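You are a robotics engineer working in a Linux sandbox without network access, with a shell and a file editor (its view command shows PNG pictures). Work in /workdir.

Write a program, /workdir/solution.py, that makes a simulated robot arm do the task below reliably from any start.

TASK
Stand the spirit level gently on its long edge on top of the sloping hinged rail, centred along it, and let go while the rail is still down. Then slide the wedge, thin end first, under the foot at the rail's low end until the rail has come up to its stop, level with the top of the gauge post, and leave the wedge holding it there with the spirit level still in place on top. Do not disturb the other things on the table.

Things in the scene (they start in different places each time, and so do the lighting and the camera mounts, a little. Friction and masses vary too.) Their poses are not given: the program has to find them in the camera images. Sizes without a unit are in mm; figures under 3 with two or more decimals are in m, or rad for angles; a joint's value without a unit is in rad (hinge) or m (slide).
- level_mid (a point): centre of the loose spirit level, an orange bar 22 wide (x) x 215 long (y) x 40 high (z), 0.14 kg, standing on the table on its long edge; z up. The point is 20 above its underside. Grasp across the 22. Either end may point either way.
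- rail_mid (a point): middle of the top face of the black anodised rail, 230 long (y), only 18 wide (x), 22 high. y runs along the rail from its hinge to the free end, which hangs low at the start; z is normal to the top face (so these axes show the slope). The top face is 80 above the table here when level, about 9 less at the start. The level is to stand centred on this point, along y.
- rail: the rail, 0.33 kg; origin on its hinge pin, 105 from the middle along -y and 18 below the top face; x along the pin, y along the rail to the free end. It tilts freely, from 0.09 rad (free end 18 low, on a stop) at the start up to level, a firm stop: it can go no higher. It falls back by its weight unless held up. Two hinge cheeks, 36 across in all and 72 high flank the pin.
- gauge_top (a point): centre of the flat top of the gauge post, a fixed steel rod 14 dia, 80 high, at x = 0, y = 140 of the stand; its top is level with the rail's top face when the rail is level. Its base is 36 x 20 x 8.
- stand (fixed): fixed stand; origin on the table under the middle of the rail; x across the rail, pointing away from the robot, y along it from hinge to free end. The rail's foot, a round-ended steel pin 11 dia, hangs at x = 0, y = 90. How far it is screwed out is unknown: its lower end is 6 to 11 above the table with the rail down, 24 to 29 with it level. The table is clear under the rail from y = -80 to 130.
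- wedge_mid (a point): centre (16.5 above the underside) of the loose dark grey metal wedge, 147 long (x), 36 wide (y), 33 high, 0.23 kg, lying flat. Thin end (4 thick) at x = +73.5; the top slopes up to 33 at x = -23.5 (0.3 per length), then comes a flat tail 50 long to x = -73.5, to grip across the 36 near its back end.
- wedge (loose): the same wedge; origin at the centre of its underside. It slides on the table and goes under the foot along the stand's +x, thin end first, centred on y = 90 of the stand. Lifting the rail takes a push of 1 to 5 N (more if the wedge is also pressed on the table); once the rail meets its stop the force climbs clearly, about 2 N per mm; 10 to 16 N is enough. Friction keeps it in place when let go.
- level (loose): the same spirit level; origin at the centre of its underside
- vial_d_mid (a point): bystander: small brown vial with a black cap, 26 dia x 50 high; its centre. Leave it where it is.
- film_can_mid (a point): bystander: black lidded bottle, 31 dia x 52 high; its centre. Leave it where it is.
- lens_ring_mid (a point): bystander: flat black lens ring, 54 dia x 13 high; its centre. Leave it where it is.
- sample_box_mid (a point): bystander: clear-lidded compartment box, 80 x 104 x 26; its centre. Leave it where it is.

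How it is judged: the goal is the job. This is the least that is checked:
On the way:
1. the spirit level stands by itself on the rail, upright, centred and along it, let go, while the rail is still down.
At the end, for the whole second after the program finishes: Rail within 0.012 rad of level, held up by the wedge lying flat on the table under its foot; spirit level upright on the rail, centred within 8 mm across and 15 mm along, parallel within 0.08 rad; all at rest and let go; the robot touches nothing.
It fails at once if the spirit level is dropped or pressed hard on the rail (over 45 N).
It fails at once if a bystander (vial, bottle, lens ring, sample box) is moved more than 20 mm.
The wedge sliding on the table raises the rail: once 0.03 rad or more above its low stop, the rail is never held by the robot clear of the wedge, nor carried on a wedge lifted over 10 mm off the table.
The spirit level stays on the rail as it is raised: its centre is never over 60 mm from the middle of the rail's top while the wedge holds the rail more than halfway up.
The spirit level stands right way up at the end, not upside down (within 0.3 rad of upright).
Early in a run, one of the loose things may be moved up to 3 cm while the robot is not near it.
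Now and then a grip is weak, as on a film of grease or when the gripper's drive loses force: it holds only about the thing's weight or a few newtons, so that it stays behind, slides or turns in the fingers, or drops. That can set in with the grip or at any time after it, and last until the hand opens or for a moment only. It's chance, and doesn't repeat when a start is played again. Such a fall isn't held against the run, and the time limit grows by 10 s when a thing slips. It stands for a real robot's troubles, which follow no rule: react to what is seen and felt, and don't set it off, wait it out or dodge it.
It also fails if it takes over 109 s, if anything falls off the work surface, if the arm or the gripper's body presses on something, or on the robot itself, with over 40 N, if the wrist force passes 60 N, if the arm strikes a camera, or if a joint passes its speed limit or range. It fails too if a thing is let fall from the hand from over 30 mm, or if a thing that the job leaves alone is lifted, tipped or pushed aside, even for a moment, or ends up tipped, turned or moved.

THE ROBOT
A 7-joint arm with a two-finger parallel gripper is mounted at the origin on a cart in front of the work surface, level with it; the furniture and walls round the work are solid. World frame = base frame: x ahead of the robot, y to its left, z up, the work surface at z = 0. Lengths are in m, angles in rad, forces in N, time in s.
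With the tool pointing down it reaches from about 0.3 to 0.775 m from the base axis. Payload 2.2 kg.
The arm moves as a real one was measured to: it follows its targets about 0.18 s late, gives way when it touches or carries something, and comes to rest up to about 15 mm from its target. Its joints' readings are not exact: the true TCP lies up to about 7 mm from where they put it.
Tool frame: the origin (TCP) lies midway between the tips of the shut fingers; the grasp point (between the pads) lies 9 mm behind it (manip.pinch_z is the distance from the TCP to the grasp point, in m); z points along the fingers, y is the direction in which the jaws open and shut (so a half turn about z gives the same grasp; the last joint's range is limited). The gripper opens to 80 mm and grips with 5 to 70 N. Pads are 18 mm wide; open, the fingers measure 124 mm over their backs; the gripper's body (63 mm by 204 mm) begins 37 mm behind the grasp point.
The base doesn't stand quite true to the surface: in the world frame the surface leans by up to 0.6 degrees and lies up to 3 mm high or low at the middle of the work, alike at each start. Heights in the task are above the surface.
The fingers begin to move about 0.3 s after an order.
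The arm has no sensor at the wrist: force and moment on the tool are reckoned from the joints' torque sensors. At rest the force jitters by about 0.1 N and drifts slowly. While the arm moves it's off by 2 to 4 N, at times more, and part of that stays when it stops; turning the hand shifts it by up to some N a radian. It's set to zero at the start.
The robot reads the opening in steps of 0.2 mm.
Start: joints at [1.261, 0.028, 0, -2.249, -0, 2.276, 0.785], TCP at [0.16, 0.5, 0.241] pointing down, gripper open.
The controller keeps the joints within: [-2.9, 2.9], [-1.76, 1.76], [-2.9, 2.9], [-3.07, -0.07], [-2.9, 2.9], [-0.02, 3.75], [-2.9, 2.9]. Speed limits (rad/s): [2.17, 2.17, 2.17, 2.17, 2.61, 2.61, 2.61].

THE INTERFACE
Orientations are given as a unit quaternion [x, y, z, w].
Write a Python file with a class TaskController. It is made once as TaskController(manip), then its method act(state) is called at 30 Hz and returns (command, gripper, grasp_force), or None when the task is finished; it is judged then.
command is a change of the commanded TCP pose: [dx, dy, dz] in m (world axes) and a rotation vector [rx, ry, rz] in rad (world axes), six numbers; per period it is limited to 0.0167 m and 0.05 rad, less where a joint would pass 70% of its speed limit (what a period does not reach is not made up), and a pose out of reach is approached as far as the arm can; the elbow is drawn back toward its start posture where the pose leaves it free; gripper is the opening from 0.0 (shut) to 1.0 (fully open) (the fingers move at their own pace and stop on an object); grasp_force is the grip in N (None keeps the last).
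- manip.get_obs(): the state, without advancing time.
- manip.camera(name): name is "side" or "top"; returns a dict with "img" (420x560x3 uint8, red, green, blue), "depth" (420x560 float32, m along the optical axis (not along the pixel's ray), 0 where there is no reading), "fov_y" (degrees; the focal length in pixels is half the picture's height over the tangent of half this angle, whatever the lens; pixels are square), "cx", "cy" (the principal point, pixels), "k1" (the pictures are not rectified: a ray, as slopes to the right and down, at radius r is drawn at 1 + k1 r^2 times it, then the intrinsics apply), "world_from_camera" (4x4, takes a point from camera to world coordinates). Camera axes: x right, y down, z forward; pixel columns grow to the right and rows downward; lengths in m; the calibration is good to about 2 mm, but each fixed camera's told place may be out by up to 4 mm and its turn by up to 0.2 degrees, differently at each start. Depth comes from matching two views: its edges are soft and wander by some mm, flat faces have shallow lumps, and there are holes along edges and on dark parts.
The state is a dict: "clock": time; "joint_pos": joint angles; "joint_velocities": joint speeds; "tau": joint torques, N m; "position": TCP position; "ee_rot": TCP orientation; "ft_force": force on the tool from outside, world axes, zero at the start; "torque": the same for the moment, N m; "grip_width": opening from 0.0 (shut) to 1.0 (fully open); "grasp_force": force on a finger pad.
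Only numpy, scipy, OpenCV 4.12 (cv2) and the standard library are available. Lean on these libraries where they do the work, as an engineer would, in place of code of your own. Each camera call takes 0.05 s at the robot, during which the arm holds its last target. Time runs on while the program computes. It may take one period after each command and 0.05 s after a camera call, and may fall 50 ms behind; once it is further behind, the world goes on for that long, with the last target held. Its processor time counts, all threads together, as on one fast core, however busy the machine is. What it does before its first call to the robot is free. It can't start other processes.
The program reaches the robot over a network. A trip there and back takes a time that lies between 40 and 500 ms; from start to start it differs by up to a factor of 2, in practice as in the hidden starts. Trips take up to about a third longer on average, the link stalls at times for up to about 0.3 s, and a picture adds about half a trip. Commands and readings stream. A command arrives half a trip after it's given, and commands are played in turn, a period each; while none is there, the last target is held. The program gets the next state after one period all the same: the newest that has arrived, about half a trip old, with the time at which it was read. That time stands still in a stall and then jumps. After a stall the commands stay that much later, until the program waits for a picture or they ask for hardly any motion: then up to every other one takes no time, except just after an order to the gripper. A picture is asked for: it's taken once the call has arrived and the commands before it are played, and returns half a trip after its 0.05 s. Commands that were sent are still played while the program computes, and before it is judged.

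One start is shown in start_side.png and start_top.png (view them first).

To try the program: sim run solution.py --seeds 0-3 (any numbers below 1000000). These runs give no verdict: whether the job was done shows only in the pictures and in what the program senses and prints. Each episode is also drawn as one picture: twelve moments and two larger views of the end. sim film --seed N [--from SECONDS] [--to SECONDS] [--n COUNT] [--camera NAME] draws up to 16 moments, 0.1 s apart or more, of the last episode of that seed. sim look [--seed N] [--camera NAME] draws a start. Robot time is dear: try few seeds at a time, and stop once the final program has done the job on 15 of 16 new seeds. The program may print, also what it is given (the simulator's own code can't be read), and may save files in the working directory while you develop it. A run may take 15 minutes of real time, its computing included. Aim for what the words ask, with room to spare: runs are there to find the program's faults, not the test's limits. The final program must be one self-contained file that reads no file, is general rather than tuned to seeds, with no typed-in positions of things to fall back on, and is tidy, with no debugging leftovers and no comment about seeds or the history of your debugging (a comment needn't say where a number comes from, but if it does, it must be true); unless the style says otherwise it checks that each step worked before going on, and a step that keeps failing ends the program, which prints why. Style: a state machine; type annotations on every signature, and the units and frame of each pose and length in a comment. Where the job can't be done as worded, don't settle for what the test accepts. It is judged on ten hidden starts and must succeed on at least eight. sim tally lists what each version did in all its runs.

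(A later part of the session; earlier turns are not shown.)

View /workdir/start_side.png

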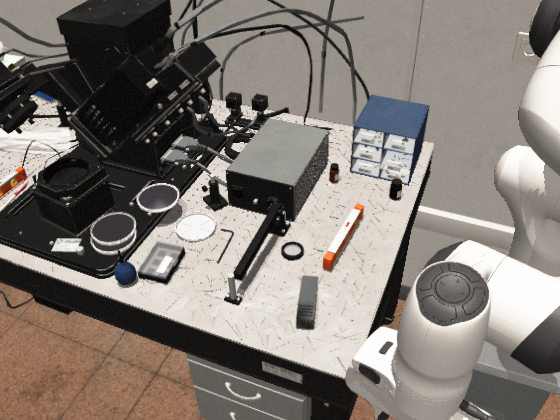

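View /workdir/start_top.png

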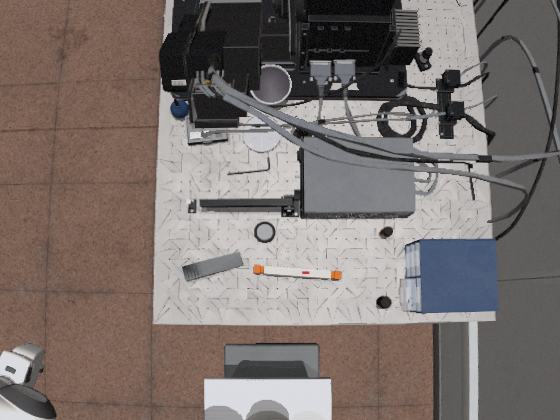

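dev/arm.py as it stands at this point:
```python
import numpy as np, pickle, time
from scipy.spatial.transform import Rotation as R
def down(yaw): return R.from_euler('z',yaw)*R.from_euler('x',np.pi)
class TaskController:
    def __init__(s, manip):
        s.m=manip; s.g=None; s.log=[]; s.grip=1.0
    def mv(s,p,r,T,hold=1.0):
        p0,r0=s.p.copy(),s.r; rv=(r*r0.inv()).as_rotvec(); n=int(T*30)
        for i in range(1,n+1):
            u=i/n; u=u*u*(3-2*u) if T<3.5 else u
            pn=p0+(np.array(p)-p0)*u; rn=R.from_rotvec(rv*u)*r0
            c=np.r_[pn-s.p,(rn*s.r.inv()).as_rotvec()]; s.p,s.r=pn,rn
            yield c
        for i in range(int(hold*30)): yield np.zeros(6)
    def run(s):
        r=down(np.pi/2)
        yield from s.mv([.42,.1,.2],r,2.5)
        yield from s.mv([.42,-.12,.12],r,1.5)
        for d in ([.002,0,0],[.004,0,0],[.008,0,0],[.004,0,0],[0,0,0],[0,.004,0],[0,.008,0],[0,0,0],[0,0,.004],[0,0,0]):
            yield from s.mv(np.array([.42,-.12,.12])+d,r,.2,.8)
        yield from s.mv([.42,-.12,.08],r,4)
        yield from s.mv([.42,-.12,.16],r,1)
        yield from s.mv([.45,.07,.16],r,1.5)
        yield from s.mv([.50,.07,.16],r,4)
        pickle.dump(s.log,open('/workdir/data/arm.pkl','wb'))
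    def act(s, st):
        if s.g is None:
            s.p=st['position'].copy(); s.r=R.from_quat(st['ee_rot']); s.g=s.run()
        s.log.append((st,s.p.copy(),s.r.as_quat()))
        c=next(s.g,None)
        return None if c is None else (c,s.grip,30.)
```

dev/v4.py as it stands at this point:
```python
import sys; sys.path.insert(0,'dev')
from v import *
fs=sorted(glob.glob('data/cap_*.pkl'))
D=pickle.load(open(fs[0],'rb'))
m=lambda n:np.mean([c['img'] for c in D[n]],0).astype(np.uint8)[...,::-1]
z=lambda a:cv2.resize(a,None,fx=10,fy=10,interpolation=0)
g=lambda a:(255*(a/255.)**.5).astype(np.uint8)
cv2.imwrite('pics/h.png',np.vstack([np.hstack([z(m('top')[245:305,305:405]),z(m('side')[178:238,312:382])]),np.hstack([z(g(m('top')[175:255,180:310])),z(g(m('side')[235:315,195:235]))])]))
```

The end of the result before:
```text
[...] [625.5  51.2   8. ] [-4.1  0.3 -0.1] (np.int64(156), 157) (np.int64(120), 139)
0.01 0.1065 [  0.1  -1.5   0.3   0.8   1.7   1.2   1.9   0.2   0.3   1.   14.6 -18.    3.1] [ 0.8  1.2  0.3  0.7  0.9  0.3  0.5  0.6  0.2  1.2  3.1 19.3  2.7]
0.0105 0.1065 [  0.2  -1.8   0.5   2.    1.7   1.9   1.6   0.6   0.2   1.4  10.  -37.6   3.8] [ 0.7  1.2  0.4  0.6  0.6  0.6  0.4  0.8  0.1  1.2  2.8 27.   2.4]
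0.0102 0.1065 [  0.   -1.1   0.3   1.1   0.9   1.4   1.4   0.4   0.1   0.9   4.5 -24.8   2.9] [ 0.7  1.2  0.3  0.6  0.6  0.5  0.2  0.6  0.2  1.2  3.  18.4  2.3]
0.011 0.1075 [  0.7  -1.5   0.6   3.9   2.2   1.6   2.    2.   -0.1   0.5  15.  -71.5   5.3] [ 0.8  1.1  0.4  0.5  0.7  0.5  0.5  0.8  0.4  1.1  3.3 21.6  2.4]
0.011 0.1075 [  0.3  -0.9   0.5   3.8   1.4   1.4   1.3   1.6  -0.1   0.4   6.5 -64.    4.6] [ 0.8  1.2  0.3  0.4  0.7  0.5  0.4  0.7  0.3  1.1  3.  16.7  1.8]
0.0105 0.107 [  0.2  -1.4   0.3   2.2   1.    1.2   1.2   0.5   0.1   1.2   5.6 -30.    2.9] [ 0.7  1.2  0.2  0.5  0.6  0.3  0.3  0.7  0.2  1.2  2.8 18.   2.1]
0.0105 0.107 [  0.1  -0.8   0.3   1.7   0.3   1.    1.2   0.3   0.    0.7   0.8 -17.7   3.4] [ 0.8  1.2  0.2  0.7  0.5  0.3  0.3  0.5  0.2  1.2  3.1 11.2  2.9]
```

```bash
cd /workdir; cat > solution.py <<'E'
"""Stand a spirit level on a hinged rail, then wedge the rail up to its stop.

Lengths are in m, angles in rad, forces in N and times in s unless a comment says otherwise.
A pose is a 4x4 matrix.  Poses and points are in the TABLE frame unless a comment names another:
the robot's world frame, tipped and raised a little so that the work surface is z = 0.
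The stand, rail-top, level, wedge and tool frames are those of the task description.

Depth is used only to find things roughly; they are measured from their outlines in the colour
pictures.  A held thing is measured again beside its goal, which cancels the errors of the cameras'
mounts and of the arm's joint readings.  Contacts are found by force.
"""
from __future__ import annotations

from collections import Counter, deque
from dataclasses import dataclass
from enum import Enum, auto
from typing import Any, Callable, Generator, Optional, Sequence

import cv2
import numpy as np
from numpy.linalg import inv, norm
from scipy.optimize import least_squares
from scipy.spatial.transform import Rotation

cv2.setNumThreads(1)

Array = np.ndarray
Motion = Generator[Array, None, Any]  # yields one command per period


class Setback(Exception):
    """A step did not work; the message says why."""


class Hopeless(Exception):
    """The job cannot be finished; the message says why."""


# ------------------------------------------------------------------------------------- geometry

def pose(xyz: Sequence[float] = (0, 0, 0), rotvec: Sequence[float] = (0, 0, 0)) -> Array:
    """Pose from a position (m) and a rotation vector (rad)."""
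    out = np.eye(4)
    out[:3, :3] = cv2.Rodrigues(np.asarray(rotvec, float))[0]
    out[:3, 3] = xyz
    return out


def apply(frame: Array, points: Any) -> Array:
    """Points (m) given in `frame`, expressed in its parent frame."""
    return np.asarray(points, float) @ frame[:3, :3].T + frame[:3, 3]


def difference(goal: Array, start: Array) -> Array:
    """Shift (m) and turn (rad) from `start` to `goal`, along the axes of their parent frame."""
    turn = Rotation.from_matrix(goal[:3, :3] @ start[:3, :3].T).as_rotvec()
    return np.r_[goal[:3, 3] - start[:3, 3], turn]


def displaced(start: Array, step: Array) -> Array:
    """`start` after a shift and turn as given by difference()."""
    out = pose(start[:3, 3] + step[:3], step[3:])
    out[:3, :3] = out[:3, :3] @ start[:3, :3]
    return out


def offset(thing: Array, goal: Array) -> Array:
    """Shift (m) and turn (rad) of `thing` away from `goal`, along the goal's own axes."""
    return difference(inv(goal) @ thing, np.eye(4))


def raised(start: Array, height: float) -> Array:
    """`start` moved up by `height` (m)."""
    return pose((0, 0, height)) @ start


def at_height(start: Array, height: float) -> Array:
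    """`start` moved straight up or down to `height` (m) above the table."""
    return raised(start, height - start[2, 3])


def box(xs: Sequence[float], ys: Sequence[float], zs: Sequence[float]) -> Array:
    """Corners (m) of a box with the given bounds."""
    return np.array([(x, y, z) for x in xs for y in ys for z in zs], float)


HALF_TURN = pose(rotvec=(0, 0, np.pi))
POINT_DOWN = pose(rotvec=(np.pi, 0, 0))

# ----------------------------------------------------------------------------------- the things

RAIL_SAG = 0.09                        # rad below level, on the low stop
HINGE = pose((0, -0.105, 0.062))       # hinge pin, m, stand frame
RAIL_HALF_LENGTH = 0.115               # m
FOOT_Y = 0.090                         # m, stand frame
LEVEL_HEIGHT = 0.040                   # m
WEDGE_HALF_LENGTH = 0.0735             # m
WEDGE_SLOPE = 0.3                      # rise per length
WEDGE_TIP = 0.004                      # m, thickness of the thin end
WEDGE_HEIGHT = 0.033                   # m
# Range of x (m, stand frame) of the wedge's origin when it holds the foot 24 to 29 mm high.
WEDGE_HOME = tuple((h - WEDGE_TIP) / WEDGE_SLOPE - WEDGE_HALF_LENGTH for h in (0.024, 0.029))


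def rail_top(sag: float) -> Array:
    """Pose (m, stand frame) of the middle of the rail's top face, `sag` rad below level."""
    return HINGE @ pose(rotvec=(-sag, 0, 0)) @ pose((0, 0.105, 0.018))


@dataclass(frozen=True)
class Shape:
    """A convex solid whose outline shows in a picture."""
    corners: Array                     # m, the thing's own frame
    channel: str                       # picture channel that falls from inside to outside
    shows: Callable[[Array], Array]    # which points (m, own frame) of the outline have contrast


# The rail's hinge end is black on black.  Of the level only the end caps are orange all over; they
# are rounded, so the box is a little smaller than the level.
RAIL = Shape(box((-0.009, 0.009), (-RAIL_HALF_LENGTH, RAIL_HALF_LENGTH), (-0.022, 0)), "dark",
             lambda points: points[:, 1] > -0.07)
LEVEL = Shape(box((-0.0102, 0.0102), (-0.1065, 0.1065), (0.002, 0.038)), "orange",
              lambda points: np.abs(points[:, 1]) > 0.091)
WEDGE = Shape(np.vstack([box((-WEDGE_HALF_LENGTH,), (-0.018, 0.018), (0, WEDGE_HEIGHT)),
                         box((-0.0235,), (-0.018, 0.018), (WEDGE_HEIGHT,)),
                         box((WEDGE_HALF_LENGTH,), (-0.018, 0.018), (0, WEDGE_TIP))]), "dark",
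              lambda points: np.ones(len(points), bool))


def stand_relief(x: Array, y: Array) -> Array:
    """Height (m) of the stand from above at x, y (m, stand frame); NaN where it does not matter."""
    height = np.where((np.abs(x) < 0.035) & (y > -0.07) & (y < 0.17), 0, np.nan)
    height[(np.abs(x) < 0.011) & (np.abs(y) < RAIL_HALF_LENGTH)] = 0.071
    height[(np.abs(x) < 0.018) & (np.abs(y + 0.105) < 0.012)] = 0.072
    height[np.hypot(x, y - 0.14) < 0.008] = 0.070
    return height


def wedge_relief(x: Array, y: Array) -> Array:
    """Height (m) of the wedge from above at x, y (m, wedge frame); NaN where it does not matter."""
    around = np.where((np.abs(x) < 0.088) & (np.abs(y) < 0.032), 0, np.nan)
    top = np.minimum(WEDGE_HEIGHT, WEDGE_TIP + WEDGE_SLOPE * (WEDGE_HALF_LENGTH - x))
    return np.where((np.abs(x) < WEDGE_HALF_LENGTH) & (np.abs(y) < 0.018), top, around)


def level_pattern(x: Array, y: Array) -> Array:
    """1 on the level's orange caps and 0 round it at x, y (m, level frame); NaN elsewhere."""
    pattern = np.where((np.abs(x) < 0.036) & (np.abs(y) < 0.124), 0.0, np.nan)
    pattern[(np.abs(x) < 0.022) & (np.abs(y) < 0.110)] = np.nan
    pattern[(np.abs(x) < 0.011) & (np.abs(np.abs(y) - 0.096) < 0.012)] = 1
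    return pattern


# ----------------------------------------------------------------------------------- perception

AREA = np.array([[0.26, -0.42], [0.78, 0.42]])  # m, low and high x, y of the space that is searched
CELL = 0.004                                    # m, cell of the plan-view maps
EDGE_CONTRAST = 18                              # least step of a channel over one pixel
# How far a fit may stray from its guess: x, y, z (m) and turns about them (rad), the thing's frame.
FLAT = (0.01, 0.01, 0, 0, 0, 0.1)
ACROSS = (0.01, 0, 0, 0, 0, 0.1)
UNROLLED = (0.01, 0.01, 0.01, 0.1, 0.003, 0.1)
FREE = (0.01, 0.01, 0.01, 0.1, 0.1, 0.1)


class View:
    """One colour and depth picture, placed in the table frame."""

    def __init__(self, shot: dict[str, Any], table_from_told: Array) -> None:
        self.frame = table_from_told @ shot["world_from_camera"]  # the camera's pose
        self.depth = shot["depth"]                                # m along the optical axis
        self.focal = self.depth.shape[0] / 2 / np.tan(np.radians(shot["fov_y"]) / 2)  # pixels
        self.centre = np.array([shot["cx"], shot["cy"]])          # pixels
        self.k1 = shot["k1"]
        red, green, blue = cv2.split(shot["img"].astype(np.float32))
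        self.channels = {"dark": -(red + green + blue) / 3, "orange": red - blue}
        self.is_orange = (red - blue > 60) & (red > 1.4 * green)
        self.nearest = cv2.erode(np.where(self.depth > 0, self.depth, np.inf), np.ones((5, 5)))

    def project(self, points: Array) -> Array:
        """Pixels (column, row) at which points (m) are drawn."""
        local = (points - self.frame[:3, 3]) @ self.frame[:3, :3]
        slope = local[:, :2] / local[:, 2:]
        return self.centre + self.focal * slope * (1 + self.k1 * (slope ** 2).sum(1, keepdims=True))

    def sample(self, channel: str, pixels: Array) -> Array:
        """A channel's values at a 2-D array of pixels (column, row)."""
        return cv2.remap(self.channels[channel], pixels.astype(np.float32), None, cv2.INTER_LINEAR)

    def cloud(self, mask: Any = True) -> Array:
        """Points (m) seen at the masked pixels, within the searched area."""
        rows, cols = np.nonzero((self.depth > 0) & mask)
        if not len(rows):
            return np.empty((0, 3))
        drawn = (np.c_[cols, rows] - self.centre) / self.focal
        slope = cv2.undistortPoints(drawn[:, None], np.eye(3), np.array([self.k1, 0, 0, 0]))[:, 0]
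        points = apply(self.frame, np.c_[slope, np.ones(len(slope))] * self.depth[rows, cols, None])
        inside = ((points[:, :2] > AREA[0]) & (points[:, :2] < AREA[1])).all(1)
        return points[inside & (points[:, 2] > -0.025) & (points[:, 2] < 0.2)]

    def hidden(self, points: Array) -> Array:
        """Which points (m) lie outside the picture or behind something."""
        pixels = np.round(self.project(points)).astype(int)
        clipped = np.clip(pixels, 0, np.array(self.depth.shape[::-1]) - 1)
        depth = (points - self.frame[:3, 3]) @ self.frame[:3, 2]
        covered = self.nearest[clipped[:, 1], clipped[:, 0]] < depth - 0.06
        return covered | (pixels != clipped).any(1)


@dataclass(frozen=True)
class Fit:
    """A thing's measured pose, and how many points of its outline bear it out."""
    pose: Array
    matched: int
    visible: int

    @property
    def good(self) -> bool:
        return self.matched >= max(15, 0.55 * self.visible)


def outline(view: View, shape: Shape, where: Array) -> tuple[Array, Array]:
    """Visible outline points (m, own frame) of a shape at `where`, and their outward normals."""
    pixels = view.project(apply(where, shape.corners))
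    hull = cv2.convexHull(pixels.astype(np.float32), returnPoints=False)[:, 0]
    points, normals = [np.empty((0, 3))], [np.empty((0, 2))]
    for a, b in zip(hull, np.roll(hull, -1)):
        side = pixels[b] - pixels[a]
        length = norm(side)
        if length >= 3:
            share = np.linspace(1.2 / length, 1 - 1.2 / length, int(length))[:, None]
            points.append(shape.corners[a] * (1 - share) + shape.corners[b] * share)
            normals.append(np.tile([side[1] / length, -side[0] / length], (len(share), 1)))
    points, normals = np.vstack(points), np.vstack(normals)
    keep = shape.shows(points) & ~view.hidden(apply(where, points))
    return points[keep], normals[keep]


def find_edges(view: View, channel: str, pixels: Array, normals: Array,
               reach: float) -> tuple[Array, Array]:
    """Distance (pixels) along each normal to the innermost clear edge, and whether there is one."""
    steps = np.arange(-reach - 1.5, reach + 1.51, 0.25)
    profile = view.sample(channel, pixels[:, None] + steps[None, :, None] * normals[:, None])
    fall, steps = profile[:, :-4] - profile[:, 4:], steps[2:-2]
    core = fall[:, 4:-4]
    least = np.maximum(0.4 * core.max(1, keepdims=True), EDGE_CONTRAST)
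    crest = (core >= fall[:, 3:-5]) & (core >= fall[:, 5:-3]) & (core > least)
    window = crest.argmax(1)[:, None] + np.arange(9)
    weight = np.take_along_axis(fall, window, 1)
    weight = np.maximum(weight - 0.3 * weight[:, 4:5], 1e-6)
    return np.average(steps[window], 1, weight), crest.any(1)


def fit(views: Sequence[View], shape: Shape, guess: Array, freedom: Sequence[float],
        reaches: Sequence[float] = (6, 4, 2)) -> Fit:
    """Refine a pose until the shape's outline lies on edges found within `reaches` pixels."""
    scale = np.diag(freedom)[:, np.nonzero(freedom)[0]]
    middle = pose(shape.corners.mean(0))
    before, after = guess @ middle, inv(middle)

    def placed(x: Array) -> Array:
        step = scale @ x
        return before @ pose(step[:3], step[3:]) @ after

    def misfit(x: Array, edges: list[tuple[View, Array, Array, Array]]) -> Array:
        where = placed(x)
        return np.concatenate([(view.project(apply(where, points)) * normals).sum(1) - found
                               for view, points, normals, found in edges] + [0.5 * x])

    x = np.zeros(scale.shape[1])
    matched = visible = 0
    for reach in reaches:
        edges, visible = [], 0
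        for view in views:
            points, normals = outline(view, shape, placed(x))
            if len(points):
                pixels = view.project(apply(placed(x), points))
                distance, ok = find_edges(view, shape.channel, pixels, normals, reach)
                found = (pixels * normals).sum(1) + distance
                edges.append((view, points[ok], normals[ok], found[ok]))
                visible += len(points)
        result = least_squares(misfit, x, args=(edges,), loss="soft_l1" if reach > 2 else "cauchy",
                               f_scale=0.5, max_nfev=15, xtol=1e-3)
        x, matched = result.x, int((np.abs(result.fun[:-len(x)]) < 1).sum())
    return Fit(placed(x), matched, visible)


def plan_view(points: Array, values: Any) -> Array:
    """Map over the searched area of the largest value among the points (m) in each cell."""
    grid = np.full(np.ceil((AREA[1] - AREA[0]) / CELL).astype(int), -1, np.float32)
    cells = ((points[:, :2] - AREA[0]) / CELL).astype(int)
    np.maximum.at(grid, tuple(cells.T), np.asarray(values, np.float32))
    return grid


def height_map(view: View, ceiling: float) -> Array:
    """Plan view of heights (m), clipped to `ceiling`, with small holes filled."""
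    points = view.cloud()
    grid = plan_view(points, points[:, 2])
    return np.clip(np.where(grid < -0.5, cv2.dilate(grid, np.ones((3, 3))), grid), 0, ceiling)


def match(grid: Array, template: Callable[[Array, Array], Array], radius: float,
          yaws: Array) -> Array:
    """Pose on the table at which a template, `radius` m in size, best matches a plan view."""
    half = round(radius / CELL)
    x, y = np.mgrid[-half:half + 1, -half:half + 1] * CELL
    best_cost, best = np.inf, np.eye(4)
    for yaw in yaws:
        wanted = template(np.cos(yaw) * x + np.sin(yaw) * y, np.cos(yaw) * y - np.sin(yaw) * x)
        counts, wanted = np.isfinite(wanted).astype(float), np.nan_to_num(wanted)
        cost = (cv2.filter2D(grid ** 2, -1, counts, borderType=cv2.BORDER_CONSTANT)
                - 2 * cv2.filter2D(grid, -1, wanted, borderType=cv2.BORDER_CONSTANT))
        cost /= (wanted ** 2).sum()
        cell = np.unravel_index(cost.argmin(), cost.shape)
        if cost[cell] < best_cost:
            spot = AREA[0] + (np.array(cell) + 0.5) * CELL
            best_cost, best = cost[cell], pose((*spot, 0), (0, 0, yaw))
    return best


def find_table(view: View) -> Array:
    """Pose (m, in the frame the view is placed in) that takes z = 0 onto the table as seen."""
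    points = view.cloud()[::3]
    points = points[points[:, 2] < 0.025]
    x, y = points[:, :2].mean(0)
    terms = np.c_[points[:, :2] - (x, y), np.ones(len(points))]
    rise_x, rise_y, height = least_squares(lambda p: terms @ p - points[:, 2], np.zeros(3),
                                           lambda p: terms, loss="cauchy", f_scale=0.004).x
    return pose((x, y, height), (rise_y, -rise_x, 0)) @ pose((-x, -y, 0))


def find_rail(top: View) -> Array:
    """Rough pose of the top face of the rail, which is down and bare."""
    stand = match(height_map(top, 0.12), stand_relief, 0.172, np.arange(-1.0, 1.0, 0.05))
    rail = fit([top], RAIL, stand @ rail_top(RAIL_SAG), ACROSS, (6, 4)).pose
    along = np.arange(0.04, 0.18, 0.0005)  # m, rail-top frame: the free end is where the shade changes
    shade = np.mean([top.sample("dark", top.project(apply(rail, box((x,), along, (0,))))[None])[0]
                     for x in (-0.003, 0, 0.003)], 0)
    end = along[np.argmax(np.abs(shade - np.median(shade[:60])) > 13)]
    return rail @ pose((0, end - RAIL_HALF_LENGTH, 0))


def find_wedge(top: View) -> Array:
    """Rough pose of the wedge lying flat in the open."""
    return match(height_map(top, 0.06), wedge_relief, 0.096, np.arange(-np.pi, np.pi, 0.1))


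def find_level(top: View, side: View) -> Fit:
    """The level, wherever it stands or lies; its y axis points to the robot's left."""
    grid = np.maximum(plan_view(top.cloud(top.is_orange), 1), 0)
    flat = match(grid, level_pattern, 0.128, np.arange(-np.pi / 2, np.pi / 2, 0.07))
    seen = apply(inv(flat), top.cloud())
    seen = seen[(np.abs(seen[:, 0]) < 0.006) & (np.abs(seen[:, 1]) < 0.09)]
    if len(seen) < 30:
        return Fit(flat, 0, 0)
    rise, height = np.polyfit(seen[:, 1], seen[:, 2], 1)
    upper_face = flat @ pose((0, 0, height), (np.arctan(rise), 0, 0))
    middle = top.project(apply(upper_face, box((0,), np.linspace(-0.07, 0.07, 30), (0,))))
    if np.median(top.sample("orange", middle[None])) < 50:  # the white edge is uppermost
        guess = upper_face @ pose((0, 0, -LEVEL_HEIGHT))
    else:
        guess = upper_face @ pose((-LEVEL_HEIGHT / 2, 0, -0.011), (0, np.pi / 2, 0))
    return fit([top, side], LEVEL, guess, UNROLLED)


# -------------------------------------------------------------------------------------- the arm

PERIOD = 1 / 30        # s
JAW_SPAN = 0.080       # m, fully open
SERVO_LAG = 0.30       # s for the arm to come to rest once its target has
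TRIM_GAIN = 1.2        # 1/s, how fast a remaining error is added to the target
BUMP_FORCE = 18.0      # N of change that counts as a collision
STILL = np.zeros(6)


class Arm:
    """Moves the TCP and the fingers.  Joint friction leaves the TCP short of its target, like
    backlash, so the target is trimmed until the TCP's reading is at the goal."""

    def __init__(self, state: dict[str, Any], world_from_table: Array, trip: float) -> None:
        self.world_from_table = world_from_table
        self.trip = trip                              # s, over the network and back
        self.forces: deque[Array] = deque(maxlen=6)   # N, table axes
        self.update(state)
        self.target = self.tcp                        # the commanded TCP pose
        self.opening = 1.0                            # 0 shut to 1 open
        self.grip_force = 20.0                        # N
        self.held_width: Optional[float] = None       # m, of the thing in the fingers

    def update(self, state: dict[str, Any]) -> None:
        self.state = state
        reading = pose(state["position"], Rotation.from_quat(state["ee_rot"]).as_rotvec())
        self.tcp = inv(self.world_from_table) @ reading  # the TCP's pose as read
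        self.forces.append(state["ft_force"] @ self.world_from_table[:3, :3])

    @property
    def clock(self) -> float:
        return self.state["clock"]

    @property
    def force(self) -> Array:
        """Smoothed force on the tool (N, table axes)."""
        return np.mean(self.forces, 0)

    @property
    def width(self) -> float:
        """Gap between the pads (m)."""
        return self.state["grip_width"] * JAW_SPAN

    def send(self, step: Array) -> Motion:
        """Shift (m) and turn (rad) the target for one period; notice if the load is gone."""
        self.target = displaced(self.target, step)
        yield (step.reshape(2, 3) @ self.world_from_table[:3, :3].T).ravel()
        if self.held_width is not None and self.width < self.held_width - 0.008:
            self.held_width = None
            raise Setback("it slipped out of the fingers")

    def pause(self, seconds: float) -> Motion:
        """Hold the target until the readings are from `seconds` after the last command was played."""
        until = self.clock + self.trip + seconds
        while self.clock < until:
            yield from self.send(STILL)

    def move(self, goal: Array, speed: float = 0.22, guarded: bool = True) -> Motion:
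        """Take the target smoothly to `goal` at a mean `speed` (m/s), backing off from a collision."""
        whole = difference(goal, self.target)
        seconds = max(norm(whole[:3]) / speed, norm(whole[3:]) / 0.8, 0.4 + norm(whole[:3]))
        share = np.linspace(0, 1, int(seconds / PERIOD) + 2)
        start_force = self.force
        for part in np.diff(share ** 2 * (3 - 2 * share)):
            yield from self.send(whole * part)
            if guarded and norm(self.force - start_force) > BUMP_FORCE:
                back = -0.005 * whole[:3] / max(norm(whole[:3]), 1e-6)
                yield from self.move(pose(back) @ self.tcp, 0.3, guarded=False)
                raise Setback("the hand bumped into something")

    def shift(self, goal: Array, speed: float = 0.1) -> Motion:
        """Move the target by what the TCP lacks to `goal`, which keeps the trim."""
        yield from self.move(displaced(self.target, difference(goal, self.tcp)), speed)

    def settle(self, goal: Array, tolerance: float, timeout: float = 2.5) -> Motion:
        """Trim until the TCP is within `tolerance` (m) of `goal`; a turn counts at a 0.15 m lever."""
        yield from self.pause(SERVO_LAG)
        limit = np.repeat([tolerance, tolerance / 0.15], 3)
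        start_force = self.force
        for _ in range(int(timeout / PERIOD)):
            error = difference(goal, self.tcp)
            if (np.abs(error) < limit).all():
                return
            if norm(self.force - start_force) > 0.6 * BUMP_FORCE:
                raise Setback("the hand is pressing on something")
            yield from self.send(self.trim(error, limit / 2))
        if norm(difference(goal, self.tcp)[:3]) > 0.008:
            raise Setback("the arm does not reach its goal")

    @staticmethod
    def trim(error: Array, slack: Array) -> Array:
        """One period's correction for an error (m, rad); a steady part gets through the backlash."""
        steady = np.repeat([0.001, 0.005], 3) * np.sign(error) * (np.abs(error) > slack)
        return (TRIM_GAIN * error + steady) * PERIOD

    def creep(self, line: Array, direction: Array, speed: float) -> Motion:
        """One period along a unit `direction` at `speed` (m/s), kept on the line through `line`."""
        error = difference(line, self.tcp)
        error[:3] -= direction * (error[:3] @ direction)
        step = self.trim(error, np.repeat([0.001, 0.008], 3))
        step[:3] += direction * speed * PERIOD
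        yield from self.send(step)

    def touch_down(self, line: Array, overrun: float, press: float) -> Motion:
        """Lower along the vertical through `line` until the force has risen by `press` (N), at
        most `overrun` (m) below it."""
        down = np.array([0.0, 0.0, -1.0])
        free = deque([self.force[2]], maxlen=45)
        while self.force[2] - np.median(free) < press:
            if self.tcp[2, 3] < line[2, 3] - overrun:
                raise Setback("nothing was felt underneath")
            free.append(self.force[2])
            yield from self.creep(line, down, 0.008)
        return float(np.median(free))

    def grip(self, width: float, force: float) -> Motion:
        """Close with `force` (N) on a thing `width` (m) wide and check that it is held."""
        self.opening, self.grip_force = 0.0, force
        yield from self.fingers_stopped()
        if abs(self.width - width) > 0.005:
            raise Setback(f"the fingers closed to {self.width * 1000:.0f} mm")
        self.held_width = width

    def release(self, width: float = JAW_SPAN) -> Motion:
        """Open the fingers to `width` (m)."""
        self.opening, self.held_width = width / JAW_SPAN, None
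        yield from self.fingers_stopped()
        if self.width < width - 0.006:
            raise Setback("the fingers do not open")

    def fingers_stopped(self) -> Motion:
        yield from self.pause(0.45)
        for _ in range(12):
            before, until = self.width, self.clock + 0.15
            while self.clock < until:
                yield from self.send(STILL)
            if abs(self.width - before) < 0.0005:
                return


# -------------------------------------------------------------------------------------- the job

PARK = pose((0.26, 0.24, 0.19), (0, 0, np.pi / 2)) @ POINT_DOWN  # TCP pose out of the cameras' way
TRAVEL_HEIGHT = 0.15     # m, of the empty hand's TCP
FRONT_OF_RAIL = -0.13    # m, x in the stand frame; the hand stays low beyond it, under the overhang
LEVEL_GRIP = (0.022, 35.0)  # width (m), force (N)
WEDGE_GRIP = (0.036, 60.0)
LEVEL_HOVER = 0.016      # m above the rail
WEDGE_HOVER = 0.022      # m above the table
WEDGE_LEAN = 0.44        # rad by which the hand leans back, so that its body clears the rail
WEDGE_START = pose((-0.098, FOOT_Y, 0))  # m, stand frame: thin end just short of the foot
NEAREST_PINCH = -0.034   # m, x in the stand frame of the grasp point with the hand still clear
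SEATED_FORCE = 12.0      # N of push that shows the rail is on its stop
TRIES = 4                # of each step
TIME_LIMIT = 109.0       # s


class State(Enum):
    SURVEY = auto()
    PICK_LEVEL = auto()
    CARRY_LEVEL = auto()
    SET_LEVEL = auto()
    INSPECT = auto()
    PICK_WEDGE = auto()
    CARRY_WEDGE = auto()
    PUSH_WEDGE = auto()
    RECOVER = auto()
    DONE = auto()


class TaskController:
    """State machine: each state is a generator of commands that returns the next state."""

    def __init__(self, manip: Any) -> None:
        self.manip = manip
        self.pinch = pose((0, 0, manip.pinch_z))      # TCP in the frame of the grasp point, m
        self.arm: Arm
        self.table_from_told: dict[str, Array] = {}   # correction of each camera's told pose
        self.stand = np.eye(4)                        # poses as last seen
        self.level = np.eye(4)
        self.wedge = np.eye(4)
        self.in_hand = np.eye(4)                      # pose of the held thing, m, tool frame
        self.arm_error = np.zeros(3)                  # m, the TCP as seen less the TCP as read
        self.seated_at: Optional[float] = None        # m, stand x of the wedge at the rail's stop
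        self.steps = self.run()

    def act(self, state: dict[str, Any]) -> Optional[tuple[Array, float, float]]:
        if hasattr(self, "arm"):
            self.arm.update(state)
        command = next(self.steps, None)
        return None if command is None else (command, self.arm.opening, self.arm.grip_force)

    def run(self) -> Motion:
        state, setbacks = State.SURVEY, Counter()
        while state is not State.DONE:
            try:
                state = yield from getattr(self, state.name.lower())()
            except Hopeless as why:
                print(f"Giving up in {state.name}: {why}")
                return
            except Setback as why:
                print(f"{state.name}: {why}")
                setbacks[state] += 1
                if setbacks[state] == TRIES:
                    print(f"Giving up: {state.name} failed {TRIES} times")
                    return
                state = state if state is State.SURVEY else State.RECOVER
        print(f"Done after {self.arm.clock:.1f} s")

    # ---- looking

    def look(self) -> tuple[View, View]:
        """Fresh top and side views."""
        top, side = (View(self.manip.camera(name), self.table_from_told[name])
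                     for name in ("top", "side"))
        self.arm.update(self.manip.get_obs())
        return top, side

    def seat(self, sag: float, level: Array) -> Array:
        """Pose for the level on the rail at `sag` (rad), the same way round as `level`."""
        seat = self.stand @ rail_top(sag)
        return seat if seat[:3, 1] @ level[:3, 1] > 0 else seat @ HALF_TURN

    def see_held(self, shape: Shape, freedom: Sequence[float]) -> Array:
        """Measure the held thing's pose and update where it sits in the hand."""
        views = self.look()
        seen = fit(views, shape, self.arm.tcp @ self.in_hand, freedom, (9, 6, 4, 2))
        if not seen.good:
            raise Setback("the thing is not where the hand should hold it")
        self.in_hand = inv(self.arm.tcp) @ seen.pose
        return seen.pose

    def hand_for(self, thing: Array) -> Array:
        """TCP pose that puts the held thing at the pose `thing`."""
        return thing @ inv(self.in_hand)

    def front_of_rail(self, tcp: Array) -> Array:
        """A TCP pose, drawn back toward the robot if it is near the rail."""
        excess = max((inv(self.stand) @ tcp)[0, 3] - FRONT_OF_RAIL, 0)
        return pose(-excess * self.stand[:3, 0]) @ tcp

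    def grasp_pose(self, thing: Array, grasp: Array) -> Array:
        """TCP pose for a grasp (pose of the grasp point, thing's frame), turned the way round that
        keeps the last joint nearer the middle of its range."""
        tcp = pose(-self.arm_error) @ thing @ grasp @ self.pinch
        easiest = np.arctan2(tcp[1, 3], tcp[0, 3]) + np.pi / 4 + 0.5  # rad, heading of the tool's x
        return tcp if tcp[:2, 0] @ (np.cos(easiest), np.sin(easiest)) > 0 else tcp @ HALF_TURN

    # ---- states

    def survey(self) -> Motion:
        """Find the table and the stand, and bring the two cameras into agreement on the rail."""
        start = self.manip.get_obs()
        shots, times = {}, []
        for name in ("top", "side"):
            shots[name] = self.manip.camera(name)
            times.append(self.manip.get_obs()["clock"])
        tables = {name: find_table(View(shot, np.eye(4))) for name, shot in shots.items()}
        top, side = (View(shots[name], inv(tables[name])) for name in ("top", "side"))

        wedge = fit([top], WEDGE, find_wedge(top), FLAT)
        rough = wedge.pose[:3, 3] - fit([side], WEDGE, wedge.pose, FLAT, (8, 5, 3, 2)).pose[:3, 3]
        side = View(shots["side"], pose(rough) @ inv(tables["side"]))
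        both = fit([top, side], RAIL, find_rail(top), FLAT, (4, 3, 2)).pose
        from_top, from_side = (fit([view], RAIL, both, FLAT, (2,)) for view in (top, side))
        disagreement = rough + from_top.pose[:3, 3] - from_side.pose[:3, 3]
        if not (wedge.good and from_top.good and from_side.good and norm(disagreement) < 0.025):
            raise Setback("the rail and the wedge were not found alike in both pictures")

        self.table_from_told = {"top": pose(-disagreement / 2) @ inv(tables["top"]),
                                "side": pose(disagreement / 2) @ inv(tables["side"])}
        self.stand = pose(-disagreement / 2) @ from_top.pose @ inv(rail_top(RAIL_SAG))
        table = displaced(tables["top"], difference(tables["side"], tables["top"]) / 2)
        height = apply(table, (*AREA.mean(0), 0))[2]
        table = raised(table, np.clip(height, -0.003, 0.003) - height)  # the surface is within 3 mm
        trip = float(np.clip((times[1] - times[0] - 0.05) / 1.5, 0.05, 0.5))
        self.arm = Arm(start, table, trip)
        yield from self.arm.move(PARK, 0.25)
        return State.INSPECT

    def inspect(self) -> Motion:
        """With the hand out of the way, see how far the job has got and choose the next step."""
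        yield from self.arm.pause(0.0)
        top, side = self.look()
        level = find_level(top, side)
        if not level.good:
            raise Setback("the level is not to be seen")
        self.level = level.pose
        wedge = fit([top, side], WEDGE, self.wedge, FLAT)
        if not wedge.good or wedge.visible < 100:
            wedge = fit([top, side], WEDGE, find_wedge(top), FLAT)
        if not wedge.good:
            raise Setback("the wedge is not to be seen lying flat")
        self.wedge = wedge.pose

        if self.level[2, 2] < 0.8:
            raise Hopeless("the level has fallen on its side")
        across, along, up, tilt, _, turn = offset(self.level, self.seat(0, self.level))
        wedge_x = (inv(self.stand) @ self.wedge)[0, 3]
        print(f"level: {across * 1000:.1f} mm across, {along * 1000:.1f} mm along, turned "
              f"{turn:.3f} rad, tilted {tilt:.3f} rad; wedge at x = {wedge_x * 1000:.1f} mm")
        if abs(across) > 0.006 or abs(along) > 0.012 or abs(turn) > 0.06 or abs(up) > 0.02:
            return State.PICK_LEVEL
        if self.seated_at is not None and abs(tilt) < 0.015:
            return State.DONE
        return State.PICK_WEDGE

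    def pick_level(self) -> Motion:
        arm = self.arm
        grasp = pose((0, 0, 0.025), (0, 0, np.pi / 2)) @ POINT_DOWN  # m, level frame
        goal = self.grasp_pose(self.level, grasp)
        hover = raised(goal, 0.043)
        yield from arm.move(at_height(self.front_of_rail(hover), TRAVEL_HEIGHT))
        yield from arm.move(hover, 0.15)
        yield from arm.settle(hover, 0.004)
        seen = fit(self.look(), LEVEL, self.level, FLAT)
        if not seen.good or norm(seen.pose[:3, 3] - self.level[:3, 3]) > 0.006:
            raise Setback("the level has been moved")
        yield from arm.shift(goal, 0.05)
        yield from arm.settle(goal, 0.0025)
        yield from arm.grip(*LEVEL_GRIP)
        self.in_hand = self.held_pose(self.level)
        return State.CARRY_LEVEL

    def held_pose(self, thing: Array) -> Array:
        """Pose (m, tool frame) of a thing just gripped, which the jaws have centred and squared."""
        held = inv(pose(self.arm_error) @ self.arm.tcp) @ thing
        held[1, 3] = 0
        axis = max((sign * held[:3, i] for i in range(3) for sign in (1, -1)), key=lambda a: a[1])
        held[:3, :3] = pose(rotvec=np.cross(axis, (0, 1, 0)))[:3, :3] @ held[:3, :3]
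        return held

    def carry_level(self) -> Motion:
        arm = self.arm
        hover = self.hand_for(raised(self.seat(RAIL_SAG, self.level), LEVEL_HOVER))
        height = hover[2, 3] + 0.012
        yield from arm.move(at_height(arm.target, height), 0.08)
        if norm(hover[:2, 3] - arm.tcp[:2, 3]) > 0.06:
            yield from arm.move(at_height(self.front_of_rail(hover), height), 0.16)
        yield from arm.move(raised(hover, 0.006), 0.12)
        yield from arm.settle(hover, 0.004)
        return State.SET_LEVEL

    def set_level(self) -> Motion:
        """Line the level up over the rail by sight, lower it by feel, and let go once it is right."""
        arm = self.arm
        seat = self.seat(RAIL_SAG, self.level)
        nominal = self.in_hand
        self.see_held(LEVEL, UNROLLED)
        for _ in range(TRIES):
            goal = self.hand_for(seat)
            yield from arm.shift(raised(goal, 0.008))
            yield from arm.settle(raised(goal, 0.008), 0.0015)
            yield from arm.touch_down(goal, 0.010, 3.5)
            yield from arm.pause(0.1)
            self.level = self.see_held(LEVEL, UNROLLED)
            across, along, up, tilt, _, turn = offset(self.level, seat)
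            if (abs(across) < 0.0025 and abs(along) < 0.006 and abs(turn) < 0.025
                    and abs(up) < 0.005 and abs(tilt) < 0.04):
                break
            yield from arm.move(raised(arm.tcp, 0.012))
            yield from arm.pause(SERVO_LAG)
        else:
            raise Setback("the level does not line up with the rail")
        self.arm_error = arm.tcp[:3, 1] * (self.in_hand[1, 3] - nominal[1, 3])
        yield from arm.release()
        yield from self.withdraw()
        return State.INSPECT

    def withdraw(self) -> Motion:
        """Draw the open hand back along its fingers, then away from the rail, and park it."""
        arm = self.arm
        if arm.tcp[2, 3] < TRAVEL_HEIGHT - 0.03:
            clear = arm.tcp @ pose((0, 0, -0.042))
            yield from arm.move(clear, 0.08, guarded=False)
            yield from arm.settle(clear, 0.005)
        yield from arm.move(self.front_of_rail(arm.target))
        yield from arm.move(at_height(arm.target, max(arm.target[2, 3], TRAVEL_HEIGHT)))
        yield from arm.move(PARK)

    def wedge_is_engaged(self) -> bool:
        """Whether the wedge lies in line with the foot, its thin end near or under it."""
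        ahead, aside, _, _, _, turn = offset(self.wedge, self.stand @ WEDGE_START)
        return ahead > -0.01 and abs(aside) < 0.011 and abs(turn) < 0.2

    def pick_wedge(self) -> Motion:
        arm = self.arm
        grasp = pose((-0.058, 0, 0.021), (0, -WEDGE_LEAN, 0)) @ POINT_DOWN  # m, wedge frame
        goal = self.grasp_pose(self.wedge, grasp)
        hover = goal @ pose((0, 0, -0.045))
        yield from arm.move(goal @ pose((0, 0, -0.11)))
        yield from arm.move(hover, 0.12)
        yield from arm.settle(hover, 0.004)
        yield from arm.shift(goal, 0.05)
        yield from arm.settle(goal, 0.0025)
        yield from arm.grip(*WEDGE_GRIP)
        self.in_hand = pose(arm.tcp[:3, :3].T @ self.arm_error) @ self.held_pose(self.wedge)
        return State.PUSH_WEDGE if self.wedge_is_engaged() else State.CARRY_WEDGE

    def carry_wedge(self) -> Motion:
        """Lift the wedge a little, swing it into line with the foot and set it down."""
        arm = self.arm
        start = self.stand @ WEDGE_START
        yield from arm.move(raised(arm.tcp, WEDGE_HOVER + 0.004), 0.06)
        hover = self.hand_for(raised(start, WEDGE_HOVER) @ pose((-0.008, 0, 0)))
        yield from arm.move(hover, 0.12)
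        yield from arm.settle(hover, 0.004)
        self.wedge = self.see_held(WEDGE, (0.01, 0.01, 0.005, 0.003, 0.05, 0.1))
        goal = self.hand_for(start)
        yield from arm.shift(raised(goal, 0.008))
        yield from arm.settle(raised(goal, 0.008), 0.002)
        yield from arm.touch_down(goal, 0.012, 4.0)
        yield from arm.pause(0.1)
        self.wedge = self.see_held(WEDGE, (0.01, 0.01, 0.005, 0.003, 0.05, 0.1))
        if not self.wedge_is_engaged():
            raise Setback("the wedge is not in line with the foot")
        return State.PUSH_WEDGE

    def push_wedge(self) -> Motion:
        """Slide the wedge under the foot until the force shows that the rail is on its stop."""
        arm = self.arm
        ahead = self.stand[:3, 0]
        line = pose(-offset(self.wedge, self.stand @ WEDGE_START)[1] * self.stand[:3, 1]) @ arm.tcp
        to_stand = inv(self.stand)
        unloaded = arm.force @ ahead
        while unloaded - arm.force @ ahead < SEATED_FORCE:
            wedge_x = (to_stand @ arm.tcp @ self.in_hand)[0, 3]
            pinch_x = (to_stand @ pose(self.arm_error) @ arm.tcp @ inv(self.pinch))[0, 3]
            if wedge_x > WEDGE_HOME[1] + 0.012 or pinch_x > NEAREST_PINCH:
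                raise Setback("the rail's stop was not felt")
            yield from arm.creep(line, ahead, 0.025 if wedge_x < WEDGE_HOME[0] - 0.018 else 0.005)
        yield from arm.pause(0.2)
        self.seated_at = (to_stand @ arm.tcp @ self.in_hand)[0, 3]
        yield from self.let_go()
        yield from self.withdraw()
        return State.INSPECT

    def let_go(self) -> Motion:
        """Take the spring out of the arm, so that it does not jump, and open the fingers."""
        yield from self.arm.move(self.arm.tcp, guarded=False)
        yield from self.arm.release()

    def recover(self) -> Motion:
        yield from self.arm.pause(SERVO_LAG)
        yield from self.let_go()
        yield from self.withdraw()
        return State.INSPECT
E
cat > dev/mk.py <<'E'
# builds dev/run.py = solution.py + logging wrapper (+ optional fault injection given as argv file)
import sys
s=open('/workdir/solution.py').read()
s+='''

import pickle as _p, time as _t
np.set_printoptions(precision=1,suppress=True,linewidth=200)
_Base=TaskController
_fit=fit
_LOG={'st':[],'shots':[],'fits':[],'ev':[]}
def fit(views,shape,guess,freedom,*a):
    r=_fit(views,shape,guess,freedom,*a)
    _LOG['fits'].append((len(_LOG['shots']),'L' if shape is LEVEL else 'W' if shape is WEDGE else 'R',guess,r.pose,r.matched,r.visible))
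    return r
class _M:
    def __init__(s,m): s.m=m; s.pinch_z=m.pinch_z
    def get_obs(s): return s.m.get_obs()
    def camera(s,n):
        c=s.m.camera(n); _LOG['shots'].append((n,s.m.get_obs()['clock'],c)); return c
class TaskController(_Base):
    def __init__(s,m):
        super().__init__(_M(m))
        for st in State:
            n=st.name.lower()
            if hasattr(s,n): setattr(s,n,s._wrap(n,getattr(s,n)))
    def _wrap(s,n,f):
        def g():
            t=s.manip.get_obs()['clock']; _LOG['ev'].append((t,n)); print('[%.1f %s]'%(t,n),end=' ')
            return (yield from f())
        return g
    def see_held(s,shape,fr):
        b=s.in_hand; p=super().see_held(shape,fr)
        g=s.seat(RAIL_SAG,p) if shape is LEVEL else s.stand@WEDGE_START
        print('\\n   seen %.1f'%s.arm.clock,offset(p,g)*1000,'inhand chg',offset(s.in_hand,b)*1000,_LOG['fits'][-1][4:])
        return p
    def act(s,st):
        try: r=super().act(st)
        except Exception:
            import traceback; traceback.print_exc(); r=None
        if hasattr(s,'arm'): _LOG['st'].append((st,s.arm.tcp,s.arm.target))
        if r is None or st['clock']>107.5 and not _LOG.get('saved'):
            _LOG['saved']=1; _LOG['cal']=s.table_from_told; _LOG['stand']=s.stand
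            fn='/workdir/data/run_%d.pkl'%(_t.time_ns()//1000%10**9); _p.dump(_LOG,open(fn,'wb')); print('LOG',fn,'trip %.2f'%s.arm.trip,'armerr',s.arm_error*1000)
        return r
'''
if len(sys.argv)>1: s+=open(sys.argv[1]).read()
open('/workdir/dev/run.py','w').write(s)
E
cat > dev/off.py <<'E'
import sys,glob,pickle,time; sys.path.insert(0,'.')
from solution import *
np.set_printoptions(precision=1,suppress=True,linewidth=200)
st=pickle.load(open(sorted(glob.glob('data/cap_*.pkl'))[0],'rb'))['st']
for f in sorted(glob.glob('data/cap_*.pkl')):
    D=pickle.load(open(f,'rb'))
    class M:
        pinch_z=.0088
        def get_obs(s): return st
        def camera(s,n): return D[n][0]
    c=TaskController(M());t=time.process_time();c.act(st);t1=time.process_time()
    top,side=c.look();L=find_level(top,side);W=fit([top,side],WEDGE,find_wedge(top),FLAT)
    print(difference(c.stand,np.eye(4))[[0,1,5]]*1000,difference(L.pose,np.eye(4))*1000,L.matched,L.visible,W.matched,W.visible,'%.2f %.2f'%(t1-t,time.process_time()-t1))
E
OMP_NUM_THREADS=1 python3 dev/off.py
```

```text
[ 607.2   61.  -145.8] [ 431.8 -197.9    1.4    4.4   -2.3 -273.8] 91 93 278 281 0.53 0.43
[ 592.    64.3 -119.6] [ 430.7 -176.5    0.9    6.8   -0.3  103.8] 85 85 273 276 0.52 0.41
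[578.6  56.6  29.6] [ 422.6 -134.6   -0.2    6.6   -1.2   56.1] 87 87 290 291 0.51 0.42
[599.6  87.7 134.2] [ 428.6 -129.4    0.1   -2.4   -0.3  172.4] 86 87 241 296 0.55 0.43
[ 620.    69.3 -129.8] [ 430.9 -136.3    2.2   10.     0.4  172.8] 87 87 278 280 0.52 0.41
[615.4  80.5 -67.4] [ 428.1 -170.3    0.6    1.4    0.   284.8] 80 85 272 274 0.50 0.42
[582.   62.9  36.3] [ 420.7 -141.7    0.1    4.9    0.2  219.4] 85 85 286 293 0.50 0.40
[597.4  80.1 116.3] [ 419.3 -174.2   -0.7    5.3   -2.  -113.2] 85 88 267 274 0.54 0.44
[621.7  63.3  80.2] [ 428.1 -187.3    2.9    1.8   -0.2  198.4] 80 85 272 290 0.51 0.41
[592.9  75.9 -28.2] [ 428.5 -115.    -1.     6.9   -2.9 -202.5] 91 92 285 287 0.50 0.41
[ 622.7   61.4 -102.5] [ 431.5 -151.8    1.1    1.8   -0.8  151. ] 85 85 261 277 0.52 0.43
[ 596.9   78.7 -139.8] [ 415.9  -88.3    1.3    9.5   -2.2 -216. ] 87 92 253 297 0.52 0.42
[586.9  90.  -98.8] [ 415.3 -124.4    1.7    8.8   -1.7 -136. ] 85 89 275 276 0.51 0.43
[623.8  50.1 139.9] [ 415.4 -102.9    2.2    7.7   -2.  -249.8] 90 92 285 291 0.51 0.43
```

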